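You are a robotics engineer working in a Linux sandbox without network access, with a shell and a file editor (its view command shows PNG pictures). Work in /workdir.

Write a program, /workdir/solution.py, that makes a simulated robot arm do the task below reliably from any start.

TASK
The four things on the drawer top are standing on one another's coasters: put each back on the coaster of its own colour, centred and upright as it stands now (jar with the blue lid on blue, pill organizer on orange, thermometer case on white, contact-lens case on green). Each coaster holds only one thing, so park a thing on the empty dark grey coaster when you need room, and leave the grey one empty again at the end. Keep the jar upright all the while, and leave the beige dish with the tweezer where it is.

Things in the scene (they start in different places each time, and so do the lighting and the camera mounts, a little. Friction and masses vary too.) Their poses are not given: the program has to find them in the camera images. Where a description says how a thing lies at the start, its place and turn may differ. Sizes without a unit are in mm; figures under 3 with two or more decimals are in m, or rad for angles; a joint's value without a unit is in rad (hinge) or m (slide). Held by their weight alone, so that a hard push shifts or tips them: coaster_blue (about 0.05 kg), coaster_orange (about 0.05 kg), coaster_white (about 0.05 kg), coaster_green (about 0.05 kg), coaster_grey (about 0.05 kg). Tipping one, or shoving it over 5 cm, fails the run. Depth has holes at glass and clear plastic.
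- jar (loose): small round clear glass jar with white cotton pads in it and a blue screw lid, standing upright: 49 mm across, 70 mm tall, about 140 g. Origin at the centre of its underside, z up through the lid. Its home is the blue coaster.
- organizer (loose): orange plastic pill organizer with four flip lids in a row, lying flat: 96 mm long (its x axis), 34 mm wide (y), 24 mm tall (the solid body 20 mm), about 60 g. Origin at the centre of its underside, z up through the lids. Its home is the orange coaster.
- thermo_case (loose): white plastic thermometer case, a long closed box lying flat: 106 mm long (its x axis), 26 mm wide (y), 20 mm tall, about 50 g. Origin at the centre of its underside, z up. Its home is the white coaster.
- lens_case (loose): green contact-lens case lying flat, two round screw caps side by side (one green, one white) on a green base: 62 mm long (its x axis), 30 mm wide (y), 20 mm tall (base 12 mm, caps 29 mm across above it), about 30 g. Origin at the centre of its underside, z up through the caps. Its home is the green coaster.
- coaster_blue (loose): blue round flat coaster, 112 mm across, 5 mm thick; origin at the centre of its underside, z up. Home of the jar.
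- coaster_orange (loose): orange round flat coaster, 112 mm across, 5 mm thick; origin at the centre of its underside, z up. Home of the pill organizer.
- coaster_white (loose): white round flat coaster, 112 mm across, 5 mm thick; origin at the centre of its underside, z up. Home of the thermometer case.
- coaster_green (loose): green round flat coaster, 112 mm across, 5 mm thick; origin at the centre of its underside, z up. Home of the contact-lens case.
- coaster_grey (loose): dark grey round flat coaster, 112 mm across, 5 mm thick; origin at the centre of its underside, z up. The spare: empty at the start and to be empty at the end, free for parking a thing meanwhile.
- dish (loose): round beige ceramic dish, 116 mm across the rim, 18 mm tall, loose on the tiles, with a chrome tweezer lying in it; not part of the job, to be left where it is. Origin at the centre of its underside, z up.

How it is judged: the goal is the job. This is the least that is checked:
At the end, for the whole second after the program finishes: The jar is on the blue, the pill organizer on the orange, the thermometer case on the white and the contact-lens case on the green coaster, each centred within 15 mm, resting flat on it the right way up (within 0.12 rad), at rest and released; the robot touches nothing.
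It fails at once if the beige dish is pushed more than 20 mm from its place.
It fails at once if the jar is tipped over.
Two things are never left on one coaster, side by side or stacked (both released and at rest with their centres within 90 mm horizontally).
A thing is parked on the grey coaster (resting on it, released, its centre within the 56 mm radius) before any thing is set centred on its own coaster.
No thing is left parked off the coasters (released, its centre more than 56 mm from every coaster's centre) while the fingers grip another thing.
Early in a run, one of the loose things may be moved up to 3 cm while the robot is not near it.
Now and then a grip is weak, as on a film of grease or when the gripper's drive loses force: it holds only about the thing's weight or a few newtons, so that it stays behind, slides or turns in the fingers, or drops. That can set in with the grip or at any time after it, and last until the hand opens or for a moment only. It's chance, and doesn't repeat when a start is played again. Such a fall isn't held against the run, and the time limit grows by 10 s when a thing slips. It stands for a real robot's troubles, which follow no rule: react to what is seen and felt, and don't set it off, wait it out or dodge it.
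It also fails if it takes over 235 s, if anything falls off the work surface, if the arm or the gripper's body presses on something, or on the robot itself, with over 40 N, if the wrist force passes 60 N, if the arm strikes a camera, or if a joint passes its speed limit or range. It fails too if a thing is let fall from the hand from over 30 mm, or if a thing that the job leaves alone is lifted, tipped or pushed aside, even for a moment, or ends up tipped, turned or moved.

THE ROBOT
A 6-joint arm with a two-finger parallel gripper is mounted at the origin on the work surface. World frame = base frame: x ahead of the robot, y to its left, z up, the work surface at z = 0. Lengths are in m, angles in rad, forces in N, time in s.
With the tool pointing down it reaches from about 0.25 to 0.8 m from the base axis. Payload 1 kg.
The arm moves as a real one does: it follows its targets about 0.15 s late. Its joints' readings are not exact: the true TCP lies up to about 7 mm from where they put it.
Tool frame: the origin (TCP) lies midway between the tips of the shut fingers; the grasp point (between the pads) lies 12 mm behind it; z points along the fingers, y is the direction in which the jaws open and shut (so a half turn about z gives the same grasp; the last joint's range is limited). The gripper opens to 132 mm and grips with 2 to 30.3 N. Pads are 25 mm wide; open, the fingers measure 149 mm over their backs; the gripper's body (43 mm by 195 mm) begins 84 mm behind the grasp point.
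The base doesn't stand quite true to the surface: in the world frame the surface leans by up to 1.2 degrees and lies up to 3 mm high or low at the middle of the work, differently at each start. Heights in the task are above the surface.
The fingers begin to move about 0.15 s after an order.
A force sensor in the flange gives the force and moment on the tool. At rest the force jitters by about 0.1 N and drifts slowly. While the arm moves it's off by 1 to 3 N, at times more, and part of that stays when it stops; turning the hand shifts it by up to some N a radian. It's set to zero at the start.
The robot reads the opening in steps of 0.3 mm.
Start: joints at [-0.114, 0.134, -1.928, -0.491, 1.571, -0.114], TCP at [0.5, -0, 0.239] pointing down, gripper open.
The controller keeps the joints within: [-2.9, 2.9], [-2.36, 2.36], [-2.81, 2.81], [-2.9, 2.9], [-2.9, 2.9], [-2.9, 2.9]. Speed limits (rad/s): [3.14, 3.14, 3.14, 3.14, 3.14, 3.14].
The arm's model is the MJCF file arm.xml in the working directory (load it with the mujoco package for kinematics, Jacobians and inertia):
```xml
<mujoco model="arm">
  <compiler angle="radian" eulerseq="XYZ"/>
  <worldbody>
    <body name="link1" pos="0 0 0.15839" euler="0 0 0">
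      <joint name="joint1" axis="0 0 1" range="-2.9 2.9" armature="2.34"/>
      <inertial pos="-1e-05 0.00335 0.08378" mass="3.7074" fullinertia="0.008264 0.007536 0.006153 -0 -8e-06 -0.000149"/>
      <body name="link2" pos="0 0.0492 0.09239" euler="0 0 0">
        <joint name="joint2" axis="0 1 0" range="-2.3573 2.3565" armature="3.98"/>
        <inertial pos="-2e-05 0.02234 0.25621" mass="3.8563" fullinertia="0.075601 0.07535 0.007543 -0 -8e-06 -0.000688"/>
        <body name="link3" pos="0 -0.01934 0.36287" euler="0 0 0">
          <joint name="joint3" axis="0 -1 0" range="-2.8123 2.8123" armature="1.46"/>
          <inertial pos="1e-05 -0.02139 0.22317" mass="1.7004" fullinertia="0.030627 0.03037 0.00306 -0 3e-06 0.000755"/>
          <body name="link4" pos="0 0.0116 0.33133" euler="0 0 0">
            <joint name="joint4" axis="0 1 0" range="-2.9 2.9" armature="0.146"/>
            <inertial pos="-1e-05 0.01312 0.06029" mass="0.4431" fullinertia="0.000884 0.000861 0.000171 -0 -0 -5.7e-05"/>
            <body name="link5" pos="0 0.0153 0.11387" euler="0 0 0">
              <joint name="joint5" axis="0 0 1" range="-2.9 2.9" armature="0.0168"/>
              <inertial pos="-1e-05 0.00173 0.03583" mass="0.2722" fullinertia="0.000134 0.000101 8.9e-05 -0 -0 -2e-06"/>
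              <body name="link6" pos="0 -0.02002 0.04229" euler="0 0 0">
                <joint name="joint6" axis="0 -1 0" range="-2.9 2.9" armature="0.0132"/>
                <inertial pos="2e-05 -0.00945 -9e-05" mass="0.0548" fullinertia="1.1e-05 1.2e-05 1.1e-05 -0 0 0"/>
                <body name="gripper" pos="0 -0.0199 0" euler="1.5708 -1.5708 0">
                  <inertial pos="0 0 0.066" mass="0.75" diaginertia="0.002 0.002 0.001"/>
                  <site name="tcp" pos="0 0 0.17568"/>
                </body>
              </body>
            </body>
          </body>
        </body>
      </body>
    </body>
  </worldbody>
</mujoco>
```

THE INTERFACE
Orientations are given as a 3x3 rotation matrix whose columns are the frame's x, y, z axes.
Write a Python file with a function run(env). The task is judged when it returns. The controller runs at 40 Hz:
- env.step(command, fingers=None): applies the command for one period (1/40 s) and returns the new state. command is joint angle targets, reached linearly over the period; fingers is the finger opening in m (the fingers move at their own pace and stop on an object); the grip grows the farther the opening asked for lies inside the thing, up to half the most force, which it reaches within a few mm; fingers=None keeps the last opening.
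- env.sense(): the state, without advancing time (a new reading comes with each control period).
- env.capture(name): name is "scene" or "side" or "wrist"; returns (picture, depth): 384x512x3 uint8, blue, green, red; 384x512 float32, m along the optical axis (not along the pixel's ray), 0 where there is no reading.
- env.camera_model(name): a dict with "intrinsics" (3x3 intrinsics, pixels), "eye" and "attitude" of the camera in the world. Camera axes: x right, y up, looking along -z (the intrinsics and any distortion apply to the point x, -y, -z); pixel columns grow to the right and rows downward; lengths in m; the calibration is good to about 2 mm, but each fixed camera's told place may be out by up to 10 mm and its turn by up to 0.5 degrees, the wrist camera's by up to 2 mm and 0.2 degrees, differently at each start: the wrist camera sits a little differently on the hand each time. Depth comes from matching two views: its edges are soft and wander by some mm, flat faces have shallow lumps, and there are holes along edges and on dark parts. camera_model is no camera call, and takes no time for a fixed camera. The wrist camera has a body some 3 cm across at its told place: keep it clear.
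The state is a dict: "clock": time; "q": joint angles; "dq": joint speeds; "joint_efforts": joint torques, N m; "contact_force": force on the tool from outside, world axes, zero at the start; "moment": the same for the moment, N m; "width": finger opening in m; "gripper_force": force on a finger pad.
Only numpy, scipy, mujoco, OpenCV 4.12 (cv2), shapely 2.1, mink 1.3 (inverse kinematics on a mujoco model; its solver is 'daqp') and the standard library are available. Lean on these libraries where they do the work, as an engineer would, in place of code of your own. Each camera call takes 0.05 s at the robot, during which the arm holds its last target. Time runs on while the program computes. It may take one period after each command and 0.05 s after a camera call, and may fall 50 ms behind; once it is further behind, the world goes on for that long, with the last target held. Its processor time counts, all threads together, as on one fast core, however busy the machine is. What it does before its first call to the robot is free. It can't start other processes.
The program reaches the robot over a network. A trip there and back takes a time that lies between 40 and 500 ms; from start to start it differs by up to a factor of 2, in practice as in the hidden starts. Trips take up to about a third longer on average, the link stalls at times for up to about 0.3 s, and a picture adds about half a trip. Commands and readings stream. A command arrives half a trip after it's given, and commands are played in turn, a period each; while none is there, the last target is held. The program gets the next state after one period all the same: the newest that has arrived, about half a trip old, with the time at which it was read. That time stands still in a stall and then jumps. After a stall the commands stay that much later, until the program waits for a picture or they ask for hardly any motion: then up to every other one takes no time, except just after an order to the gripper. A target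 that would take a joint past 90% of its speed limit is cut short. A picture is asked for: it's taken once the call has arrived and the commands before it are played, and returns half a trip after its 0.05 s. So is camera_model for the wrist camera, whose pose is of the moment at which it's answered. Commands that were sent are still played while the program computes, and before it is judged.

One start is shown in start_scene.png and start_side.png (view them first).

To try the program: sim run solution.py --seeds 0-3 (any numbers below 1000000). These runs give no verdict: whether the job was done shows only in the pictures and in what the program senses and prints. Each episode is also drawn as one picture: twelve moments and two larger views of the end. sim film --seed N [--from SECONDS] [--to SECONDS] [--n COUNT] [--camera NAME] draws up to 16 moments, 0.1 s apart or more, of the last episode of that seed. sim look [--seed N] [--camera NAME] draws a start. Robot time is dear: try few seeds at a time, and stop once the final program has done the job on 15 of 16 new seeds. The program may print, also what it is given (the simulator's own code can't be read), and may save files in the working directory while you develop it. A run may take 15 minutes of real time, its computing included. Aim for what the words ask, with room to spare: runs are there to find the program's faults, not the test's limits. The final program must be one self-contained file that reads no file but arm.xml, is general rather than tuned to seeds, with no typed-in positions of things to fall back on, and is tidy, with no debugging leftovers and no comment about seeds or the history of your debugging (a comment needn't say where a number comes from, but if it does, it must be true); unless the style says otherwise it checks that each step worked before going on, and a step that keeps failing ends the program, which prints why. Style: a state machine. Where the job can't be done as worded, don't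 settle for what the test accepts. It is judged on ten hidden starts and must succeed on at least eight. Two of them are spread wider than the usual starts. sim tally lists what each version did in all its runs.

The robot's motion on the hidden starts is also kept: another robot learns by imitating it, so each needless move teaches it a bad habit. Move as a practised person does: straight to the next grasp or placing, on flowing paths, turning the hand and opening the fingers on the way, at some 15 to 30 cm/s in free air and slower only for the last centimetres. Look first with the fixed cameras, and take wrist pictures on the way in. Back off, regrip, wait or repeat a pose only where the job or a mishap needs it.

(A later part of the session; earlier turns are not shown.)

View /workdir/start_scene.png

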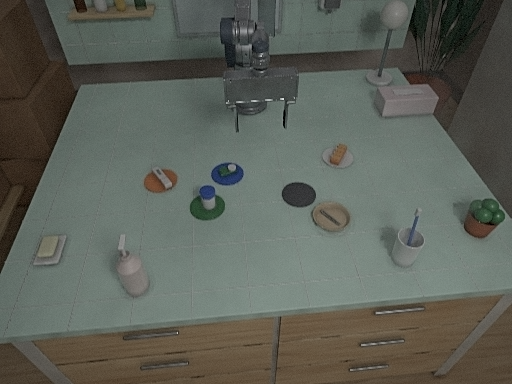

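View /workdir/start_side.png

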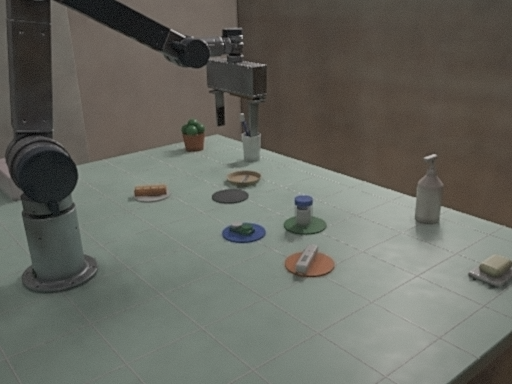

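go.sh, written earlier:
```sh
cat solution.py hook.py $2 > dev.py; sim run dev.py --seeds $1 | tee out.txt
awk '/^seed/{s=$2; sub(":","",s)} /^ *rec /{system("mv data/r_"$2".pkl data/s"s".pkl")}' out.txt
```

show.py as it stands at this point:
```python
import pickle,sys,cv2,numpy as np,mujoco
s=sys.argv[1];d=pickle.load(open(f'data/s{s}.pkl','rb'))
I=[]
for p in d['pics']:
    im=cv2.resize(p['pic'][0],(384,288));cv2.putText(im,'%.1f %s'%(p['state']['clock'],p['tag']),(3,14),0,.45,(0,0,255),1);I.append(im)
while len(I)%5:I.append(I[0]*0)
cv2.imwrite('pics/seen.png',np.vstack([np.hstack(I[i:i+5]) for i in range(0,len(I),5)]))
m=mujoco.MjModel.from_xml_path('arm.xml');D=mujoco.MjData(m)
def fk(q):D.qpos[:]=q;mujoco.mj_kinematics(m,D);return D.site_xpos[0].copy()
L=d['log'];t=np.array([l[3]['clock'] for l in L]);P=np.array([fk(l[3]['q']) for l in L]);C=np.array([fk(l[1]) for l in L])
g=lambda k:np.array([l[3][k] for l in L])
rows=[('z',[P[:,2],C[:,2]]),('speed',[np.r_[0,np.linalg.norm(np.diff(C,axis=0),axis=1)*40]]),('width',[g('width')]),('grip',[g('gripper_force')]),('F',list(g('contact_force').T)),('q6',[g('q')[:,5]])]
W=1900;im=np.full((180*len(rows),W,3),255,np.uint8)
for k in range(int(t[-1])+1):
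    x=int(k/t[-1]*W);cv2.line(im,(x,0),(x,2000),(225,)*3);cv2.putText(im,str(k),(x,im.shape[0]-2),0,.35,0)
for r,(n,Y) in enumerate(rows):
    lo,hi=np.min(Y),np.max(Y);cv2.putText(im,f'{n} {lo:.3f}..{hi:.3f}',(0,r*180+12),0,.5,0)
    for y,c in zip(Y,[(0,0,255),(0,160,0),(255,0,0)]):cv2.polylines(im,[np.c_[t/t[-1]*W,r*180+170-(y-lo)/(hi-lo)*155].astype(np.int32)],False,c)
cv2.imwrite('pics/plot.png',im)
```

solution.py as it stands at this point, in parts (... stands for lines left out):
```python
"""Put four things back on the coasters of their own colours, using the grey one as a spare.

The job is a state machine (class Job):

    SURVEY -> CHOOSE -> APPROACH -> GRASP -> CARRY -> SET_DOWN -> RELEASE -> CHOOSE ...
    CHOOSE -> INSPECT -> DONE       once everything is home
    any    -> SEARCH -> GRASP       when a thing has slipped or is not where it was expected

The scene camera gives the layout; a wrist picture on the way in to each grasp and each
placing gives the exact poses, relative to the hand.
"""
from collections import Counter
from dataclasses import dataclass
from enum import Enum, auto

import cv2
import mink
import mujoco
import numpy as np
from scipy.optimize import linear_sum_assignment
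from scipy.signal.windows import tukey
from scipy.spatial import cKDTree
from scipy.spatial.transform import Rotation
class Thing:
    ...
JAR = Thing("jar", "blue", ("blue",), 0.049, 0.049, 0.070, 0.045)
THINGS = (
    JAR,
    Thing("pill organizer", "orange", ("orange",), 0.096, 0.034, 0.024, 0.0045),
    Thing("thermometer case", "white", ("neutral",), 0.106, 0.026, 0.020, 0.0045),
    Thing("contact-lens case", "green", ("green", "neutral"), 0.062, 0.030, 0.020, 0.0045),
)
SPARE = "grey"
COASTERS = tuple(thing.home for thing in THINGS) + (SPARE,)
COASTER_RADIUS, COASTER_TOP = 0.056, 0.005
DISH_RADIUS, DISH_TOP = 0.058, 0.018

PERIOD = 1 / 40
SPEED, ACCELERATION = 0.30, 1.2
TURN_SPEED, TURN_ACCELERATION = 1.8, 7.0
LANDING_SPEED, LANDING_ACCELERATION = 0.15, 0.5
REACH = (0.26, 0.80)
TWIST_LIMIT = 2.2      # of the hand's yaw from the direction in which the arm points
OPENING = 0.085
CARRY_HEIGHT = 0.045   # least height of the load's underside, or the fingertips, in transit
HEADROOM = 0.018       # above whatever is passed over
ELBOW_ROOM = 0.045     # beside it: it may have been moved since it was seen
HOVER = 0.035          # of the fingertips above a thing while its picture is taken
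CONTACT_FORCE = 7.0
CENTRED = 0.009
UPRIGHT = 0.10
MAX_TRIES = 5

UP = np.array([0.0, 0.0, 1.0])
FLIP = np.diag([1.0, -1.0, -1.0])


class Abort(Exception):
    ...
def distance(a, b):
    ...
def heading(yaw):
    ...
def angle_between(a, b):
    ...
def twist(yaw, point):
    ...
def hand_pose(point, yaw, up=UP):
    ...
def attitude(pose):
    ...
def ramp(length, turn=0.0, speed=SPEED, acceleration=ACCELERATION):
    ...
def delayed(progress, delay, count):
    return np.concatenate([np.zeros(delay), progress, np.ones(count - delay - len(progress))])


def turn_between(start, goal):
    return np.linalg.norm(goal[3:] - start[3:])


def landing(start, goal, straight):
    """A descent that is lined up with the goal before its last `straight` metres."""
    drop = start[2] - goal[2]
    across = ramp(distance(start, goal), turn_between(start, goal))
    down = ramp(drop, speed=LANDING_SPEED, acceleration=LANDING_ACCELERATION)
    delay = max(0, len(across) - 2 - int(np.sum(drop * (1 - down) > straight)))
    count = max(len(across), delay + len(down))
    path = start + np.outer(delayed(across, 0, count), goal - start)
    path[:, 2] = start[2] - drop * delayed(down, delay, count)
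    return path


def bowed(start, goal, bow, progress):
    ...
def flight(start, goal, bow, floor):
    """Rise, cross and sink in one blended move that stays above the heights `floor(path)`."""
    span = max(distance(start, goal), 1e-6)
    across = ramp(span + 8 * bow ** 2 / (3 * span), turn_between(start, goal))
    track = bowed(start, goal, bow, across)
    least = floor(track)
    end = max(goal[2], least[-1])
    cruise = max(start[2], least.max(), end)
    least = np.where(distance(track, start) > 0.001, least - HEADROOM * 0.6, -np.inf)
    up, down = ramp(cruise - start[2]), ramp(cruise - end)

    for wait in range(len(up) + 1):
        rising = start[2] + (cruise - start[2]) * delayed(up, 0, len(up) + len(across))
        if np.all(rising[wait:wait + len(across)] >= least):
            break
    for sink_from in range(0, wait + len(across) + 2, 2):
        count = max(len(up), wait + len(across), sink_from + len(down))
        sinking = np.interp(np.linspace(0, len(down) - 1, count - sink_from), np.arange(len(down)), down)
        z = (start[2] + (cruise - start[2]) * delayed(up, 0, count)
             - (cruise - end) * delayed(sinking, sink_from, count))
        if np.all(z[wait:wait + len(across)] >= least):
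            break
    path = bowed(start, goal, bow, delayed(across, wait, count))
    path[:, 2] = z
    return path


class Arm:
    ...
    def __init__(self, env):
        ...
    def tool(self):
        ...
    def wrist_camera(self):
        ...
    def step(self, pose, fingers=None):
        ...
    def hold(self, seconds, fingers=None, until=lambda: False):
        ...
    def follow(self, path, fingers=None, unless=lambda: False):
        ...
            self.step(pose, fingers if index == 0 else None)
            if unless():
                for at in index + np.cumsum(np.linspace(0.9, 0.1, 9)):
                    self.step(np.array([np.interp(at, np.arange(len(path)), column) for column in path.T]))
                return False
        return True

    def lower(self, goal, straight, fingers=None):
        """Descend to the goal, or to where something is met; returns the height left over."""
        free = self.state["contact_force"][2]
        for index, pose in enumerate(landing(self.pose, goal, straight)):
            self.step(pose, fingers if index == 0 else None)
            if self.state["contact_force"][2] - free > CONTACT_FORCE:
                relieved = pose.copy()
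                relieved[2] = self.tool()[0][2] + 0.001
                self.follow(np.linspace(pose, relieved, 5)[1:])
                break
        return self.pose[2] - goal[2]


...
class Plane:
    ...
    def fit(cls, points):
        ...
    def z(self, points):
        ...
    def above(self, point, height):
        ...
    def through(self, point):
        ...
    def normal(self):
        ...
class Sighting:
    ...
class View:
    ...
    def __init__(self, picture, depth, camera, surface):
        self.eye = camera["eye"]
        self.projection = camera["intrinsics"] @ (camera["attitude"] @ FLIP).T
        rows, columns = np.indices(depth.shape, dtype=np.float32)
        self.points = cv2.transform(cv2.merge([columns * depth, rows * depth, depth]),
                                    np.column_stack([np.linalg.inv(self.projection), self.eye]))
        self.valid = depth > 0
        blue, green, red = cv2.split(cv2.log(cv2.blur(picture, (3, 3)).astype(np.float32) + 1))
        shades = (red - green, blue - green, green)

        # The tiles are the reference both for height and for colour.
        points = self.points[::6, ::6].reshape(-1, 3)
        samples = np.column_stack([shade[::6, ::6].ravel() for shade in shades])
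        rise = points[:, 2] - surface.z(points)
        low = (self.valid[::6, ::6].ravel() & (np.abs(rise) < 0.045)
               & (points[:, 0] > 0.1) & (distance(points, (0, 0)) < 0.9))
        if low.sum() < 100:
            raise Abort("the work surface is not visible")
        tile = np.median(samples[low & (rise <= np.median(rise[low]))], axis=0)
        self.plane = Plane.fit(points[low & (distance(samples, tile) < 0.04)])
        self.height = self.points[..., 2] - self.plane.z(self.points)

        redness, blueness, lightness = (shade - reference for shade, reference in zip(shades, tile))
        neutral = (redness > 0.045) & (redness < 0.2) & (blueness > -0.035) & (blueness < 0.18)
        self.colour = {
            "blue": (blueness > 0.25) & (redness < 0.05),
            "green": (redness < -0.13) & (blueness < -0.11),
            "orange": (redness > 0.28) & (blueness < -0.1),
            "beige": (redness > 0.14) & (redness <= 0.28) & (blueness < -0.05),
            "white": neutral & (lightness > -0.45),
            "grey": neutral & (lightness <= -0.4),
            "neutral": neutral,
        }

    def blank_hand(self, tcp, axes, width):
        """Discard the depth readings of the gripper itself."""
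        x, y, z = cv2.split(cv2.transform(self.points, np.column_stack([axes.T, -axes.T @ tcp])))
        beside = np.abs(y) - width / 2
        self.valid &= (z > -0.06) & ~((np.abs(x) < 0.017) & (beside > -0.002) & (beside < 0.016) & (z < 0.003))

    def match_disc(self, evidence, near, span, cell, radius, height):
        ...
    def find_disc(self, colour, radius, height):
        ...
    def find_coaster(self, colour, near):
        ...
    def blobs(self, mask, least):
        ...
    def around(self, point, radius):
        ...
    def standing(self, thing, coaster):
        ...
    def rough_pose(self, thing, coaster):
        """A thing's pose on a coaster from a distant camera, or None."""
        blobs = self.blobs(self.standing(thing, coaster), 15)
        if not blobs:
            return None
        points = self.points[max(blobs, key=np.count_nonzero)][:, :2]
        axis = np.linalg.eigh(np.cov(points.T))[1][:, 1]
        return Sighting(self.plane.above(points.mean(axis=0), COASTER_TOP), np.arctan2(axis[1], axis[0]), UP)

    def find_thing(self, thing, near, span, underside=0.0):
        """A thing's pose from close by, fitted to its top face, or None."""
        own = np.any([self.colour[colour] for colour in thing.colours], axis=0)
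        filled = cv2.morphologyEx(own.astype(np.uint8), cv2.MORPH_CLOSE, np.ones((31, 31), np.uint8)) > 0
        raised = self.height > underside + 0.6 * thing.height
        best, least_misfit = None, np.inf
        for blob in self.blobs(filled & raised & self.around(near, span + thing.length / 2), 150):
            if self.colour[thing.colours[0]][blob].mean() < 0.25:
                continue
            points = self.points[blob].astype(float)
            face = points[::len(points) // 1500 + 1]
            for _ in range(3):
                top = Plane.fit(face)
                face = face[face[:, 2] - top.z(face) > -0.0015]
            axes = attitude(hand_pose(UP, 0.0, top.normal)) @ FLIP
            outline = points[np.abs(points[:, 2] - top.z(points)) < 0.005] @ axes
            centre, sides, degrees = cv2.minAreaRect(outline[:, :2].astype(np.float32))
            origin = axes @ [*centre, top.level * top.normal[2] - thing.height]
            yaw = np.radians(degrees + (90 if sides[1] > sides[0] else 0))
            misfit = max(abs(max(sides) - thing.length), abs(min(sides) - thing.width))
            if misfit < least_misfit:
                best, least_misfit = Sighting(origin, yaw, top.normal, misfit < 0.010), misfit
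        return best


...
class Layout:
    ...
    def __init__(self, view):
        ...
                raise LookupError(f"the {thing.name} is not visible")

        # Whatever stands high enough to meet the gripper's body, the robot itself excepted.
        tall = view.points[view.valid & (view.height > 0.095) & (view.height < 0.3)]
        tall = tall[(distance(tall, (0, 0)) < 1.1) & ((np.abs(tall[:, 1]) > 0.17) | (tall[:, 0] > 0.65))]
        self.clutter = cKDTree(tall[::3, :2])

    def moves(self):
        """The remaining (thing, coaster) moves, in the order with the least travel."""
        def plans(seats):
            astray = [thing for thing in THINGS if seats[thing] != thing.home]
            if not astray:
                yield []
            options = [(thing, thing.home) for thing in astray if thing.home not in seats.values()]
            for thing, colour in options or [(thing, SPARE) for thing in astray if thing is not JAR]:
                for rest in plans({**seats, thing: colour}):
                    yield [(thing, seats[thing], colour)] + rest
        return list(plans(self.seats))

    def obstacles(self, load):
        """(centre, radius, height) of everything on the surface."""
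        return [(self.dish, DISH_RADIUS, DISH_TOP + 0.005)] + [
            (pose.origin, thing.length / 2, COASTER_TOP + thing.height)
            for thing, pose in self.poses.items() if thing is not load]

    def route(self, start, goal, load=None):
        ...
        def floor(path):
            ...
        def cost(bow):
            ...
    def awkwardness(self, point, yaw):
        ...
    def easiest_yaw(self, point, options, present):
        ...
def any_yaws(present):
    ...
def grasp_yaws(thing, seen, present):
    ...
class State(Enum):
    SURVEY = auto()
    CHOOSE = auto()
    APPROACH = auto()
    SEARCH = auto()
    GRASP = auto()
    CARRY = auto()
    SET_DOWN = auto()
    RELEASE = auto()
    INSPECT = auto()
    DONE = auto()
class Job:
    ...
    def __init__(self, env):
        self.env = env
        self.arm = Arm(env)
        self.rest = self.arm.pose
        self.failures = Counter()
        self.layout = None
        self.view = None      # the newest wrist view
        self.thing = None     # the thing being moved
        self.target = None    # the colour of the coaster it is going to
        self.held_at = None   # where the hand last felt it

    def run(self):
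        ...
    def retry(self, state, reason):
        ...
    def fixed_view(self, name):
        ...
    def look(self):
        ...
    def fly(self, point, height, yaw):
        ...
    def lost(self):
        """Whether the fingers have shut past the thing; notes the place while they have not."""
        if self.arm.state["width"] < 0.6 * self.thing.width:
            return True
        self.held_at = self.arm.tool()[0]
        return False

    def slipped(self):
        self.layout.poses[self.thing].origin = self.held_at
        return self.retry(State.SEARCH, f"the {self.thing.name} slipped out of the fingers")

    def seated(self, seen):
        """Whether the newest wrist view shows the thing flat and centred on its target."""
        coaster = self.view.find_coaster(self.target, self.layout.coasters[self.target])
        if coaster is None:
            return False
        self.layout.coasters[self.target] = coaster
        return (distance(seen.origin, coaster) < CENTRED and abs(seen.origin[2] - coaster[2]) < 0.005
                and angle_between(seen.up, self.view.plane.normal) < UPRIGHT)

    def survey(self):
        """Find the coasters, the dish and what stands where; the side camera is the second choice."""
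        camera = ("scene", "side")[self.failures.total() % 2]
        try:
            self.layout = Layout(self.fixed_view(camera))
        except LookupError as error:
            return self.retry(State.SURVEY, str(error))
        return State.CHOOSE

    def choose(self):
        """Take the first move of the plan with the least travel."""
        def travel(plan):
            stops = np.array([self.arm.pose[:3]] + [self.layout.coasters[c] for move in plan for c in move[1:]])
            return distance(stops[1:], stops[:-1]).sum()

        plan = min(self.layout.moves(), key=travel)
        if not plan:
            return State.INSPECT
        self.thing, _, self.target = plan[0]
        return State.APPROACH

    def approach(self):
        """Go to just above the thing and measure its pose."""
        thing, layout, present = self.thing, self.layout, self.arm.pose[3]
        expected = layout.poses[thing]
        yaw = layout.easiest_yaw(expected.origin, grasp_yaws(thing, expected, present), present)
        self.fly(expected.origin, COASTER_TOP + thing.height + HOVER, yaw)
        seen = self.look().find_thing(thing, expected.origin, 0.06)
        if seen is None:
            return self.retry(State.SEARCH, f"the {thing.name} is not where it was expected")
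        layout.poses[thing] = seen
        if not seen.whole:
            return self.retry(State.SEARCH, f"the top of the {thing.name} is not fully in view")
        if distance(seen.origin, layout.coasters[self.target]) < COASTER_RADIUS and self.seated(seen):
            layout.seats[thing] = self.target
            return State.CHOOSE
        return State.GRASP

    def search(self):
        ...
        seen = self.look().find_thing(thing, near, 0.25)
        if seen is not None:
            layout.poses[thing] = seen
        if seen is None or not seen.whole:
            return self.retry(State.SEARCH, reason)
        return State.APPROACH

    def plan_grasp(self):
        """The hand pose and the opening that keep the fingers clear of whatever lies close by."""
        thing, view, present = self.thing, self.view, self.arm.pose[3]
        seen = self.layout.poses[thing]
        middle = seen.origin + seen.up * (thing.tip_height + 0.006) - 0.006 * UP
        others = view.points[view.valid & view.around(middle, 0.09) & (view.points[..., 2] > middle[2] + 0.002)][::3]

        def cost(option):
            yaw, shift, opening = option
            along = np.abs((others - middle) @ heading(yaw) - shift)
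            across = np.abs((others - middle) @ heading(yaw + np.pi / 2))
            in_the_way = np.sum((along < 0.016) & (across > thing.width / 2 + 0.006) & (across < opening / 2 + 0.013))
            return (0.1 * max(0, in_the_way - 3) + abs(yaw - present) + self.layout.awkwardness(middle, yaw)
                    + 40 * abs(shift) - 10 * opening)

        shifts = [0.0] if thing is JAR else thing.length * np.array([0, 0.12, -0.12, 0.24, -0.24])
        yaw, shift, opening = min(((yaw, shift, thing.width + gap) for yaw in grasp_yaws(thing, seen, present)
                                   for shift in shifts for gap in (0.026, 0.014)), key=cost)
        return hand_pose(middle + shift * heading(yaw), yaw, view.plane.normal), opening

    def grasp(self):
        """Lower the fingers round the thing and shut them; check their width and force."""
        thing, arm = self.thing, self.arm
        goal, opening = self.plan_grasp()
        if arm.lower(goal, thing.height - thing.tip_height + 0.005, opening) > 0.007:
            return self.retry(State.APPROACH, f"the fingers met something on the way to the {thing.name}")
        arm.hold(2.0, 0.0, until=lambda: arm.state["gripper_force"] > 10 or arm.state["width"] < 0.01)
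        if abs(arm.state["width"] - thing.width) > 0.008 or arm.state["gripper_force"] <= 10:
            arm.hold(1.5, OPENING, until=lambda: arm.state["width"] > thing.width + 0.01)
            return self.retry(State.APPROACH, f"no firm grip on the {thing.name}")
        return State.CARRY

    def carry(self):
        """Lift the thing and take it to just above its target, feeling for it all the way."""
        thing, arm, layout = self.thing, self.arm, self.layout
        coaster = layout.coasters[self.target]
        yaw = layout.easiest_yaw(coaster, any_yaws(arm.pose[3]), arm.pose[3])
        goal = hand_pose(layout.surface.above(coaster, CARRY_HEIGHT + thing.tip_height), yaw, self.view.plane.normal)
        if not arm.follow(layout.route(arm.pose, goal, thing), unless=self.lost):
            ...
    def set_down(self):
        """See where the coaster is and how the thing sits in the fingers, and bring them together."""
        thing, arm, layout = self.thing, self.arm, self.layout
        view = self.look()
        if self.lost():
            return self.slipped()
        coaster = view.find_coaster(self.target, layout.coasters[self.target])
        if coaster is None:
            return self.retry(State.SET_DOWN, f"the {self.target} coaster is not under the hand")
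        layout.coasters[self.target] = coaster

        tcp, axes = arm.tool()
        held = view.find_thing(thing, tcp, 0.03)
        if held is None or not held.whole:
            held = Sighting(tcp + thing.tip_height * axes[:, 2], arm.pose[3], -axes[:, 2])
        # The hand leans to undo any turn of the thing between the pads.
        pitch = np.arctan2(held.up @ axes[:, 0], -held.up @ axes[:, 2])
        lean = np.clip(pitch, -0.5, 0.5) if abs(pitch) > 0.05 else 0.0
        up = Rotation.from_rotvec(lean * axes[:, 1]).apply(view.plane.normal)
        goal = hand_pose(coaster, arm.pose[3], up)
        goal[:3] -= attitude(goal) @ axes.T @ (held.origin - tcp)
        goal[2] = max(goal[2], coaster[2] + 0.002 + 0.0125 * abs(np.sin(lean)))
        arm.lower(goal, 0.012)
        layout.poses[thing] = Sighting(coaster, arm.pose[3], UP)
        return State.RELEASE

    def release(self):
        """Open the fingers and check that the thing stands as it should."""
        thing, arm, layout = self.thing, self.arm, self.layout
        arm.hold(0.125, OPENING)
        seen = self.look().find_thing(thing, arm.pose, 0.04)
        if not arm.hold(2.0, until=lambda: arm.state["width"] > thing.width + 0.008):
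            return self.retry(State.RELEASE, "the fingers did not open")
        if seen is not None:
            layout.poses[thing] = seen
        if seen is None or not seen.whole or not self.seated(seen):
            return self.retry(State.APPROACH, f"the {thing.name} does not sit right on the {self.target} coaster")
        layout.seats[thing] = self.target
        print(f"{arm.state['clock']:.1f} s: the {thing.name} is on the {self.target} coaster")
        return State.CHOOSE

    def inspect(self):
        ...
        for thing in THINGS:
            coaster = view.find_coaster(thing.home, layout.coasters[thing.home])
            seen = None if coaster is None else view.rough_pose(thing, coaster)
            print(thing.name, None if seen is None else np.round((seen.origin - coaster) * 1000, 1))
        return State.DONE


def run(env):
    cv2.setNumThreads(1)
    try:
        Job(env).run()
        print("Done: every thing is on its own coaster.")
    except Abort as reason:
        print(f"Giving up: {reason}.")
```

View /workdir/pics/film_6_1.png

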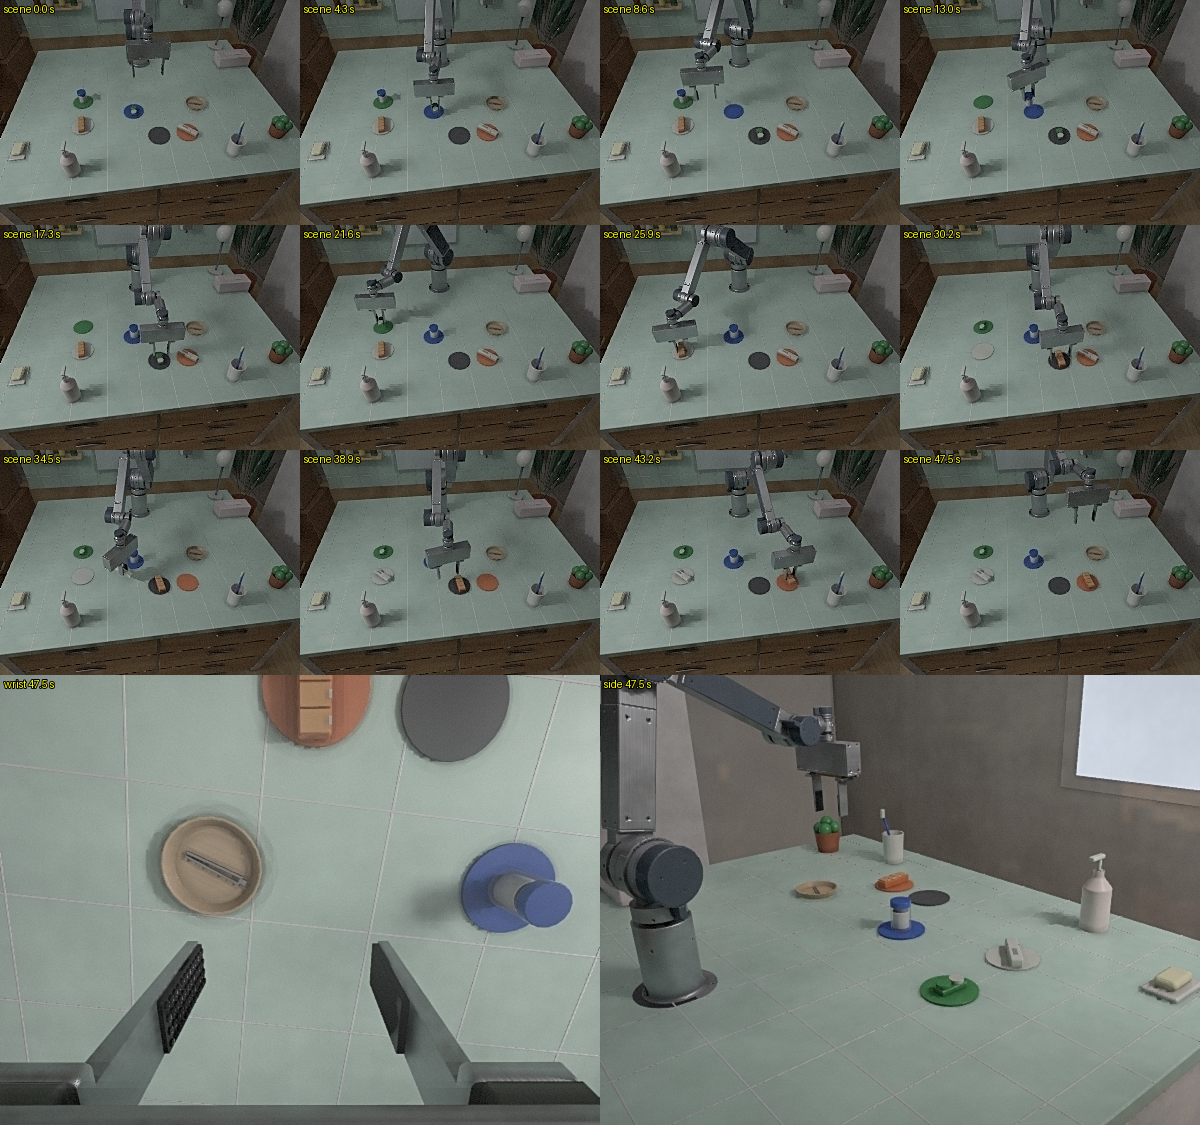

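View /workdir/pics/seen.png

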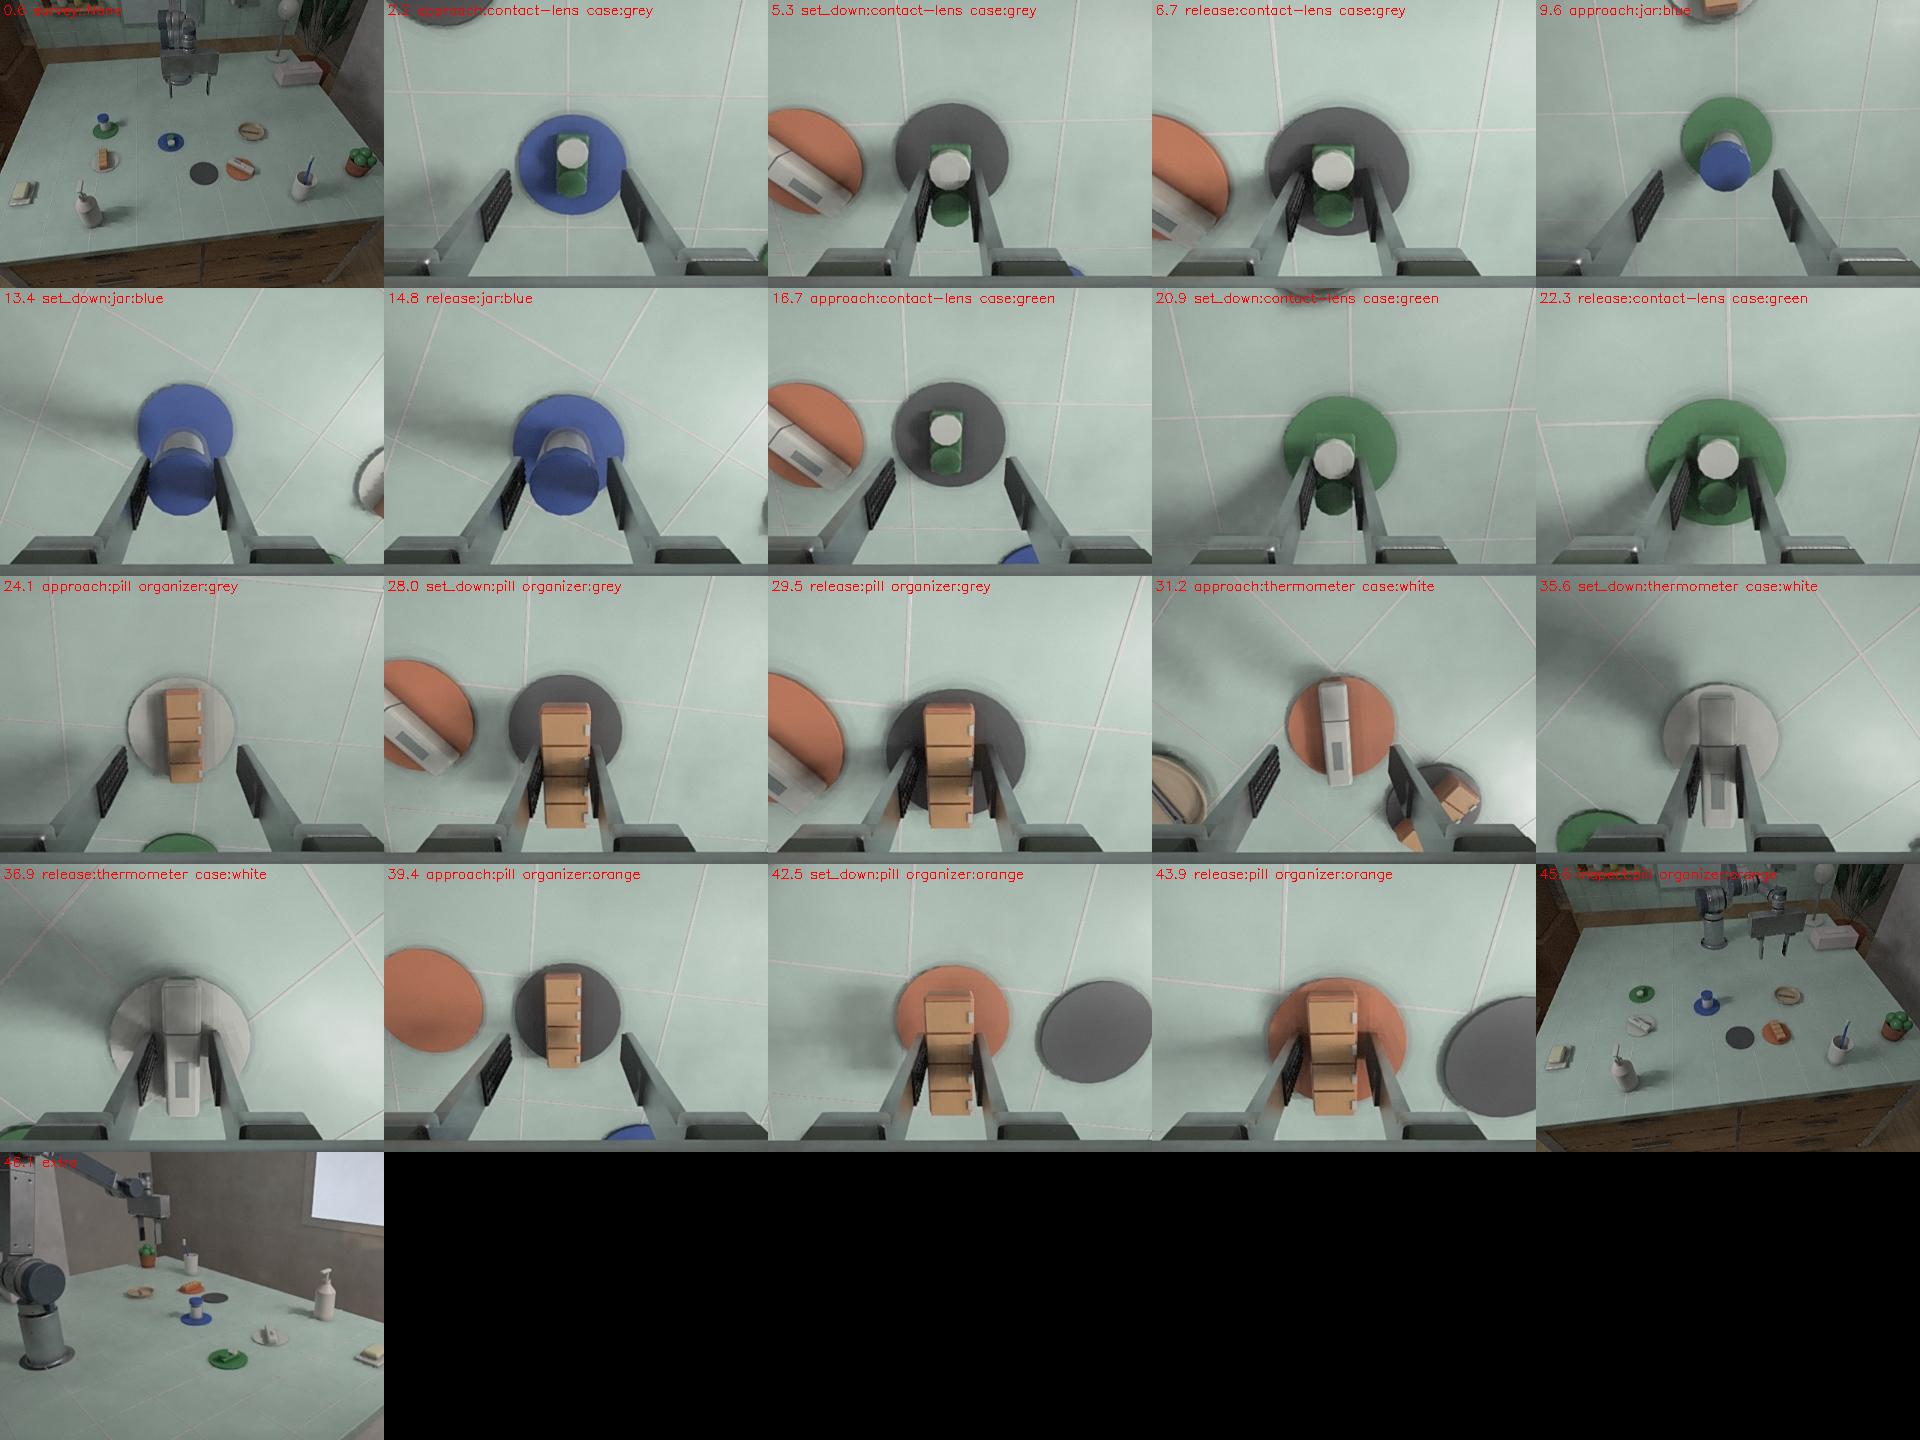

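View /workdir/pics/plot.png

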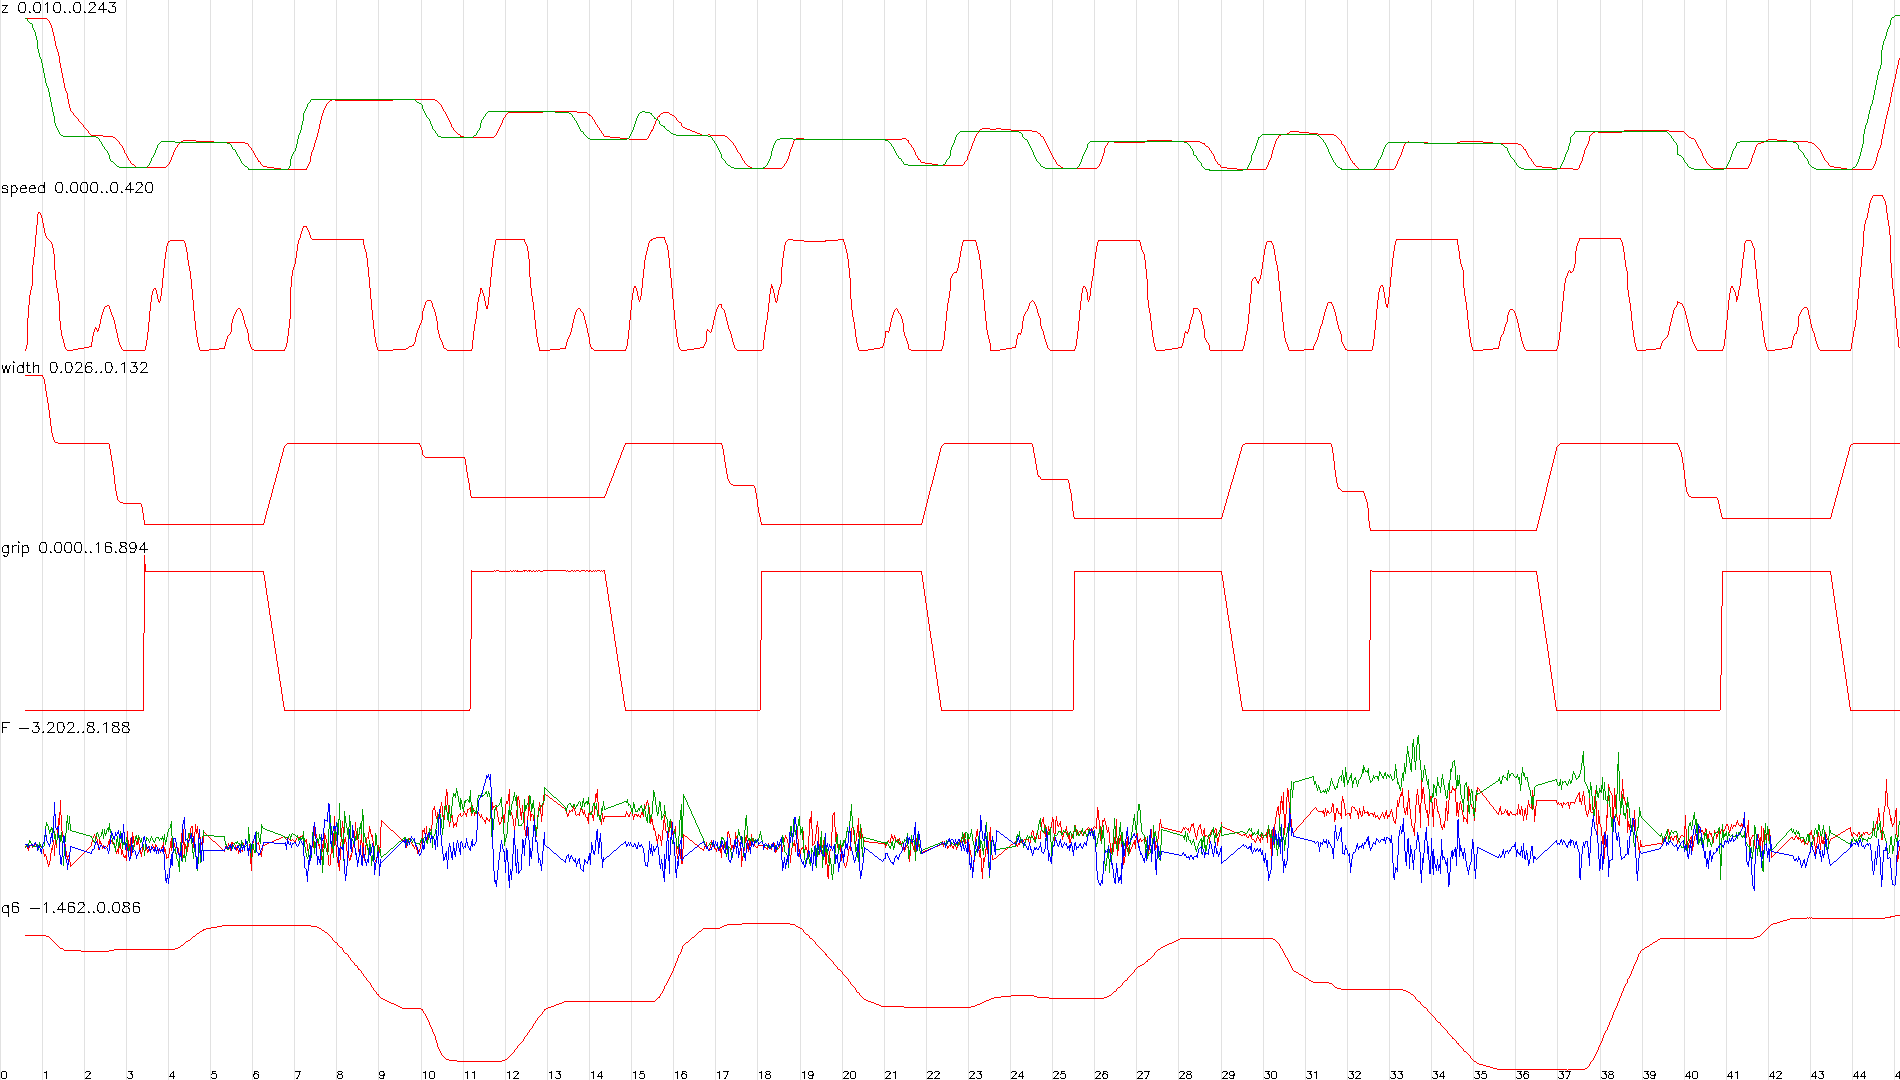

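```bash
cd /workdir; cat > ed.py <<'E'
s=open('solution.py').read()
def R(a,b):
    global s
    assert s.count(a)==1,(s.count(a),a)
    s=s.replace(a,b)
def between(a,b,new):
    global s
    i=s.index(a);j=s.index(b,i);s=s[:i]+new+s[j:]
def save(): open('solution.py','w').write(s)
E
cat > e1.py <<'E'
from ed import *
R("""    any    -> SEARCH -> GRASP       when a thing has slipped or is not where it was expected
""","""    any -> APPROACH                 when a step has failed or the thing has slipped
    APPROACH -> SEARCH -> APPROACH  when the thing is not where it was expected
""")
R("SPEED, ACCELERATION = 0.30, 1.2\n","SPEED, CLIMB_SPEED, ACCELERATION = 0.28, 0.20, 1.2\n")
R("OPENING = 0.085","OPENING = 0.080")
R("UPRIGHT = 0.10\n","PARKED = 0.025         # near enough to the centre of the spare coaster\nUPRIGHT = 0.10\n")
R("ramp(cruise - start[2]), ramp(cruise - end)","ramp(cruise - start[2], speed=CLIMB_SPEED), ramp(cruise - end, speed=CLIMB_SPEED)")
between("    def lower(self","\n\n# -----",'''    def lower(self, goal, straight, fingers=None, speed=LANDING_SPEED, unless=lambda: False):
        """Descend to the goal, or until something is met or `unless` comes true; returns the height left."""
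        free = self.state["contact_force"][2]
        for index, pose in enumerate(landing(self.pose, goal, straight, speed)):
            self.step(pose, fingers if index == 0 else None)
            if self.state["contact_force"][2] - free > CONTACT_FORCE or unless():
                # The commands run ahead of the readings: go back to the height of the reading.
                relieved = pose.copy()
                relieved[2] = self.tool()[0][2] + 0.001
                self.follow(np.linspace(pose, relieved, 5)[1:])
                break
        return self.pose[2] - goal[2]
''')
R("def landing(start, goal, straight):","def landing(start, goal, straight, speed):")
R("ramp(drop, speed=LANDING_SPEED,","ramp(drop, speed=speed,")
R("LANDING_SPEED, LANDING_ACCELERATION = 0.15, 0.5","LANDING_SPEED, FEELING_SPEED, LANDING_ACCELERATION = 0.15, 0.02, 0.5")
R("""        self.valid &= (z > -0.06) & ~((np.abs(x) < 0.017) & (beside > -0.002) & (beside < 0.016) & (z < 0.003))
""","""        finger = (np.abs(x) < 0.017) & (beside > -0.002) & (beside < 0.016) & (z < 0.003)
        hand = self.valid & (finger | (z < -0.06))
        self.valid &= ~hand
        self.fringe = cv2.dilate(hand.astype(np.uint8), np.ones((17, 17), np.uint8)) > 0
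""")
R('''"""Discard the depth readings of the gripper itself."""''','''"""Discard the depth readings of the gripper itself, and mark the smeared fringe round it."""''')
R("        self.valid = depth > 0\n","        self.valid = depth > 0\n        self.fringe = np.zeros_like(self.valid)\n")
R("""        points = self.points[max(blobs, key=np.count_nonzero)][:, :2]
        axis = np.linalg.eigh(np.cov(points.T))[1][:, 1]
        return Sighting(self.plane.above(points.mean(axis=0), COASTER_TOP), np.arctan2(axis[1], axis[0]), UP)
""","""        blob = max(blobs, key=np.count_nonzero)
        points, heights = self.points[blob][:, :2].astype(float), self.height[blob]
        axis = np.linalg.eigh(np.cov(points.T))[1][:, 1]
        top = points[heights > np.percentile(heights, 80) - 0.005]
        return Sighting(self.plane.above(top.mean(axis=0), COASTER_TOP), np.arctan2(axis[1], axis[0]), UP)
""")
between("    def moves(self)","    def obstacles",'''    def best_plan(self, hand):
        """The remaining (thing, from, to) moves with the least travel. The jar is moved only once."""
        def plans(seats):
            astray = [thing for thing in THINGS if seats[thing] != thing.home]
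            if not astray:
                yield []
            options = [(thing, thing.home) for thing in astray if thing.home not in seats.values()]
            for thing, colour in options or [(thing, SPARE) for thing in astray if thing is not JAR]:
                for rest in plans({**seats, thing: colour}):
                    yield [(thing, seats[thing], colour)] + rest

        def travel(plan):
            stops = np.array([hand] + [self.coasters[colour] for move in plan for colour in move[1:]])
            return distance(stops[1:], stops[:-1]).sum()

        return min(plans(self.seats), key=travel)

''')
between("    def slipped(self)","    def survey",'''    def slipped(self):
        self.layout.poses[self.thing] = Sighting(self.held_at, self.arm.pose[3], UP)
        return self.retry(State.APPROACH, f"the {self.thing.name} slipped out of the fingers")

    def measure_coaster(self, colour):
        """Update a coaster's place from the newest wrist view; returns it, or None if unseen."""
        coaster = self.view.find_coaster(colour, self.layout.coasters[colour])
        if coaster is not None:
            self.layout.coasters[colour] = coaster
        return coaster

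    def seated(self, seen):
        """Whether the newest wrist view shows the thing flat and centred on its target."""
        coaster = self.measure_coaster(self.target)
        return (coaster is not None and distance(seen.origin, coaster) < (PARKED if self.target == SPARE else CENTRED)
                and abs(seen.origin[2] - coaster[2]) < 0.004 and angle_between(seen.up, self.view.plane.normal) < UPRIGHT)

    def delivered(self):
        self.layout.seats[self.thing] = self.target
        print(f"{self.arm.state['clock']:.1f} s: the {self.thing.name} is on the {self.target} coaster")
        return State.CHOOSE

''')
between("        def travel(plan):\n            stops = np.array([self.arm","        if not plan","        plan = self.layout.best_plan(self.arm.pose[:3])\n")
R("find_thing(thing, expected.origin, 0.06)","find_thing(thing, expected.origin, 0.09)")
R("""            layout.seats[thing] = self.target
            return State.CHOOSE
        return State.GRASP
""","""            return self.delivered()
        if distance(seen.origin, expected.origin) > ELBOW_ROOM:
            return self.retry(State.APPROACH, f"the {thing.name} lies well to one side of the hand")
        if distance(seen.origin, layout.coasters[layout.seats[thing]]) < COASTER_RADIUS:
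            self.measure_coaster(layout.seats[thing])
        return State.GRASP
""")
between("    def plan_grasp","        arm.hold(2.0, 0.0",'''    def plan_grasp(self):
        """The hand pose and opening that best avoid whatever lies close by, and whether they clear it."""
        thing, view, present = self.thing, self.view, self.arm.pose[3]
        seen = self.layout.poses[thing]
        middle = seen.origin + seen.up * (thing.tip_height + 0.006) - 0.006 * UP
        middle[2] = max(middle[2], view.plane.z(middle) + COASTER_TOP + 0.003)
        solid = view.valid & ~view.fringe & view.around(middle, 0.09) & (view.points[..., 2] > middle[2])
        offsets = view.points[solid][::3] - middle

        def in_the_way(yaw, shift, opening):
            along = np.abs(offsets @ heading(yaw) - shift)
            across = np.abs(offsets @ heading(yaw + np.pi / 2))
            swept = (along < 0.016) & (across > thing.width / 2 + 0.007) & (across < opening / 2 + 0.013)
            return max(0, np.count_nonzero(swept) - 5)

        def cost(option):
            yaw, shift, opening = option
            return (0.1 * in_the_way(*option) + abs(yaw - present) + self.layout.awkwardness(middle, yaw)
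                    + 40 * abs(shift) - 5 * opening)

        shifts = [0.0] if thing is JAR else thing.length * np.array([0, 0.12, -0.12, 0.24, -0.24])
        openings = (OPENING, thing.width + 0.022, thing.width + 0.012)
        yaw, shift, opening = min(product(grasp_yaws(thing, seen, present), shifts, openings), key=cost)
        goal = hand_pose(middle + shift * heading(yaw), yaw, view.plane.normal)
        return goal, opening, not in_the_way(yaw, shift, opening)

    def grasp(self):
        """Lower the fingers round the thing and shut them; check their width and force."""
        thing, arm = self.thing, self.arm
        goal, opening, clear = self.plan_grasp()
        straight = thing.height - thing.tip_height + 0.005
        if arm.lower(goal, straight, opening, LANDING_SPEED if clear else FEELING_SPEED) > 0.007:
            return self.retry(State.APPROACH, f"the fingers met something on the way to the {thing.name}")
''')
R("from enum import Enum, auto\n","from enum import Enum, auto\nfrom itertools import product\n")
R("""f"no firm grip on the {thing.name}")
""","""f"no firm grip on the {thing.name}")
        self.held_at = goal[:3]
""")
between("        coaster = view.find_coaster(self.target, layout","        # The hand leans",'''        coaster = self.measure_coaster(self.target)
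        if coaster is None:
            elsewhere = self.fixed_view("scene").find_disc(self.target, COASTER_RADIUS, COASTER_TOP)
            if elsewhere is not None:
                layout.coasters[self.target] = elsewhere
            return self.retry(State.CARRY, f"the {self.target} coaster is not under the hand")

        tcp, axes = arm.tool()
        held = view.find_thing(thing, tcp, 0.04)
        if held is None or not held.whole:
            held = Sighting(tcp + thing.tip_height * axes[:, 2], arm.pose[3], -axes[:, 2], whole=False)
''')
R("""        arm.lower(goal, 0.012)
""","""        arm.lower(goal, 0.012, speed=LANDING_SPEED if held.whole else FEELING_SPEED, unless=self.lost)
        if self.lost():
            return self.slipped()
""")
between("""        layout.seats[thing] = self.target
        print(f"{arm""","\n\ndef run(env)",'''        return self.delivered()

    def inspect(self):
        """Withdraw from the scene camera's line of sight and check that nothing has shifted since."""
        layout, pose = self.layout, self.arm.pose
        self.fly(np.array([min(pose[0], self.rest[0]), pose[1]]), self.rest[2], pose[3])
        view = self.fixed_view("scene")
        for thing in THINGS:
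            coaster = view.find_coaster(thing.home, layout.coasters[thing.home])
            seen = None if coaster is None else view.rough_pose(thing, coaster)
            if (seen is None or distance(seen.origin, coaster) > 0.011) and thing not in self.revisited:
                self.revisited.add(thing)
                self.thing, self.target = thing, thing.home
                return self.retry(State.APPROACH, f"the {thing.name} needs a closer look")
        return State.DONE
''')
R("""        self.layout = None
""","""        self.revisited = set()  # things for which the wrist camera has had the last word
        self.layout = None
""")
R("span, underside=0.0)","span)");R("underside + 0.6","0.6")
save()
E
python e1.py
cat > insp.py <<'E'
import pickle,sys
from solution import *
np.set_printoptions(precision=1,suppress=True)
for s in sys.argv[1:]:
    d=pickle.load(open(f'data/s{s}.pkl','rb'))
    for p in d['pics'][-2:]:
        if p['name']=='wrist':continue
        v=View(*p['pic'],p['cam'],Plane(np.zeros(2),0.));o=[]
        for t in THINGS:
            c=v.find_coaster(t.home,d['coasters'][t.home]);r=None if c is None else v.rough_pose(t,c)
            o.append(None if r is None else str((r.origin-c)[:2]*1e3))
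        print(s,p['name'],*o)
E
python insp.py 0 1; bash go.sh 2-7; python insp.py 2 3 4 5 6 7
```

```text
0 scene [ 9.8 -0. ] [0.7 1.3] [2.8 2.6] [ 3.3 -0.5]
0 side [-1.2 -3. ] [1.3 7.2] [-3.8 -5.1] [ 7.1 -4. ]
1 scene [7.7 3.5] [4.3 1.8] [9.  4.3] [-0.4 -3.6]
1 side [6.4 2.2] [-7.9  6. ] [4.7 2.4] [ 3.  -1.5]
seed 2: ran (54.93 s, 0.06 s of it while the program computed)
  peaks (forces smoothed over 0.04 s; joint_speed as a share of its limit): {'wrist_N': 4.43, 'joint_speed': 0.39}
  printed:
    6.4 s: the thermometer case is on the grey coaster
    14.2 s: the jar is on the blue coaster
    21.5 s: the thermometer case is on the white coaster
    29.1 s: the pill organizer is on the grey coaster
    33.4 s: the contact-lens case slipped out of the fingers
    40.0 s: the contact-lens case is on the green coaster
    47.9 s: the pill organizer is on the orange coaster
    49.3 s: the thermometer case needs a closer look
    51.6 s: the thermometer case is on the white coaster
    Done: every thing is on its own coaster.
    rec 87246
seed 3: ran (41.36 s, 0.07 s of it while the program computed)
  peaks (forces smoothed over 0.04 s; joint_speed as a share of its limit): {'wrist_N': 4.34, 'joint_speed': 0.51}
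  printed:
    6.3 s: the thermometer case is on the grey coaster
    12.6 s: the pill organizer is on the orange coaster
    19.0 s: the contact-lens case is on the green coaster
    27.5 s: the jar is on the blue coaster
    31.5 s: the thermometer case slipped out of the fingers
    37.8 s: the thermometer case is on the white coaster
    Done: every thing is on its own coaster.
    rec 35000
seed 4: ran (40.95 s, 0.07 s of it while the program computed)
  peaks (forces smoothed over 0.04 s; joint_speed as a share of its limit): {'wrist_N': 5.37, 'joint_speed': 0.6}
  printed:
    6.7 s: the contact-lens case is on the grey coaster
    13.8 s: the pill organizer is on the orange coaster
    21.1 s: the thermometer case is on the white coaster
    29.9 s: the jar is on the blue coaster
    37.3 s: the contact-lens case is on the green coaster
    Done: every thing is on its own coaster.
    rec 28239
seed 5: ran (43.76 s, 0.07 s of it while the program computed)
  peaks (forces smoothed over 0.04 s; joint_speed as a share of its limit): {'wrist_N': 5.17, 'joint_speed': 0.5}
  printed:
    6.9 s: the thermometer case is on the grey coaster
    14.5 s: the pill organizer is on the orange coaster
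    21.6 s: the contact-lens case is on the green coaster
    28.0 s: the jar is on the blue coaster
    36.4 s: the thermometer case is on the white coaster
    37.8 s: the thermometer case needs a closer look
    40.2 s: the thermometer case is on the white coaster
    Done: every thing is on its own coaster.
    rec 56015
seed 6: ran (39.65 s)
  peaks (forces smoothed over 0.04 s; joint_speed as a share of its limit): {'wrist_N': 4.95, 'joint_speed': 0.56}
  printed:
    6.6 s: the pill organizer is on the grey coaster
    15.6 s: the contact-lens case is on the green coaster
    22.0 s: the jar is on the blue coaster
    28.4 s: the thermometer case is on the white coaster
    36.2 s: the pill organizer is on the orange coaster
    Done: every thing is on its own coaster.
    rec 42020
seed 7: ran (43.9 s, 0.05 s of it while the program computed)
  peaks (forces smoothed over 0.04 s; joint_speed as a share of its limit): {'wrist_N': 3.39, 'joint_speed': 0.73}
  printed:
    6.5 s: the contact-lens case is on the grey coaster
    13.3 s: the jar is on the blue coaster
    20.1 s: the contact-lens case is on the green coaster
    26.3 s: the pill organizer is on the grey coaster
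    33.7 s: the thermometer case is on the white coaster
    40.5 s: the pill organizer is on the orange coaster
    Done: every thing is on its own coaster.
    rec 46204
seed 2 drawn, picture: /workdir/pics/film_12_2.png
seed 3 drawn, picture: /workdir/pics/film_12_3.png
seed 4 drawn, picture: /workdir/pics/film_12_4.png
seed 5 drawn, picture: /workdir/pics/film_12_5.png
seed 6 drawn, picture: /workdir/pics/film_12_6.png
seed 7 drawn, picture: /workdir/pics/film_12_7.png
6 run
2 scene [ 5.2 -5.4] [-2.1 -3.7] [12.3  0. ] [5.9 3.2]
2 side [-0.7 -7.9] [-12.8  -1.8] [ 9.3 11.4] [6.7 6.4]
3 scene [ 7.3 -1.6] [-0.8 -3.7] [-1.7 -2.2] [ 3.1 -1. ]
3 side [-1.7  7.2] [-1.9 -5.9] [-3.1 -0.4] [14.5 13.2]
4 scene [ 8.5 -0.1] [ 6.8 -0.5] [ 5.3 -4.2] [3.5 0.5]
4 side [-1.7 -4.9] [-4.  -3.3] [-1.5  4.8] [ 2.7 19.8]
5 scene [ 4.8 -0.1] [ 4.4 -1.4] [ 7.4 -6.9] [2.4 3.1]
5 side [0.7 1.2] [4.5 9.1] [-1.1 11. ] [ 7.7 -0.3]
6 scene [ 9.4 -3.2] [ 3.5 -0.2] [5.1 1.1] [ 6.9 -1.9]
6 side [ 6.3 -3.2] None [-11.1  11.6] None
7 scene [7.5 1.2] [ 0.9 -1.3] [ 0.6 -2.7] [-0.2 -0.9]
7 side [-7.7 -2.9] [-21.9  13. ] [-6.4  3.2] [10.   7.3]
```

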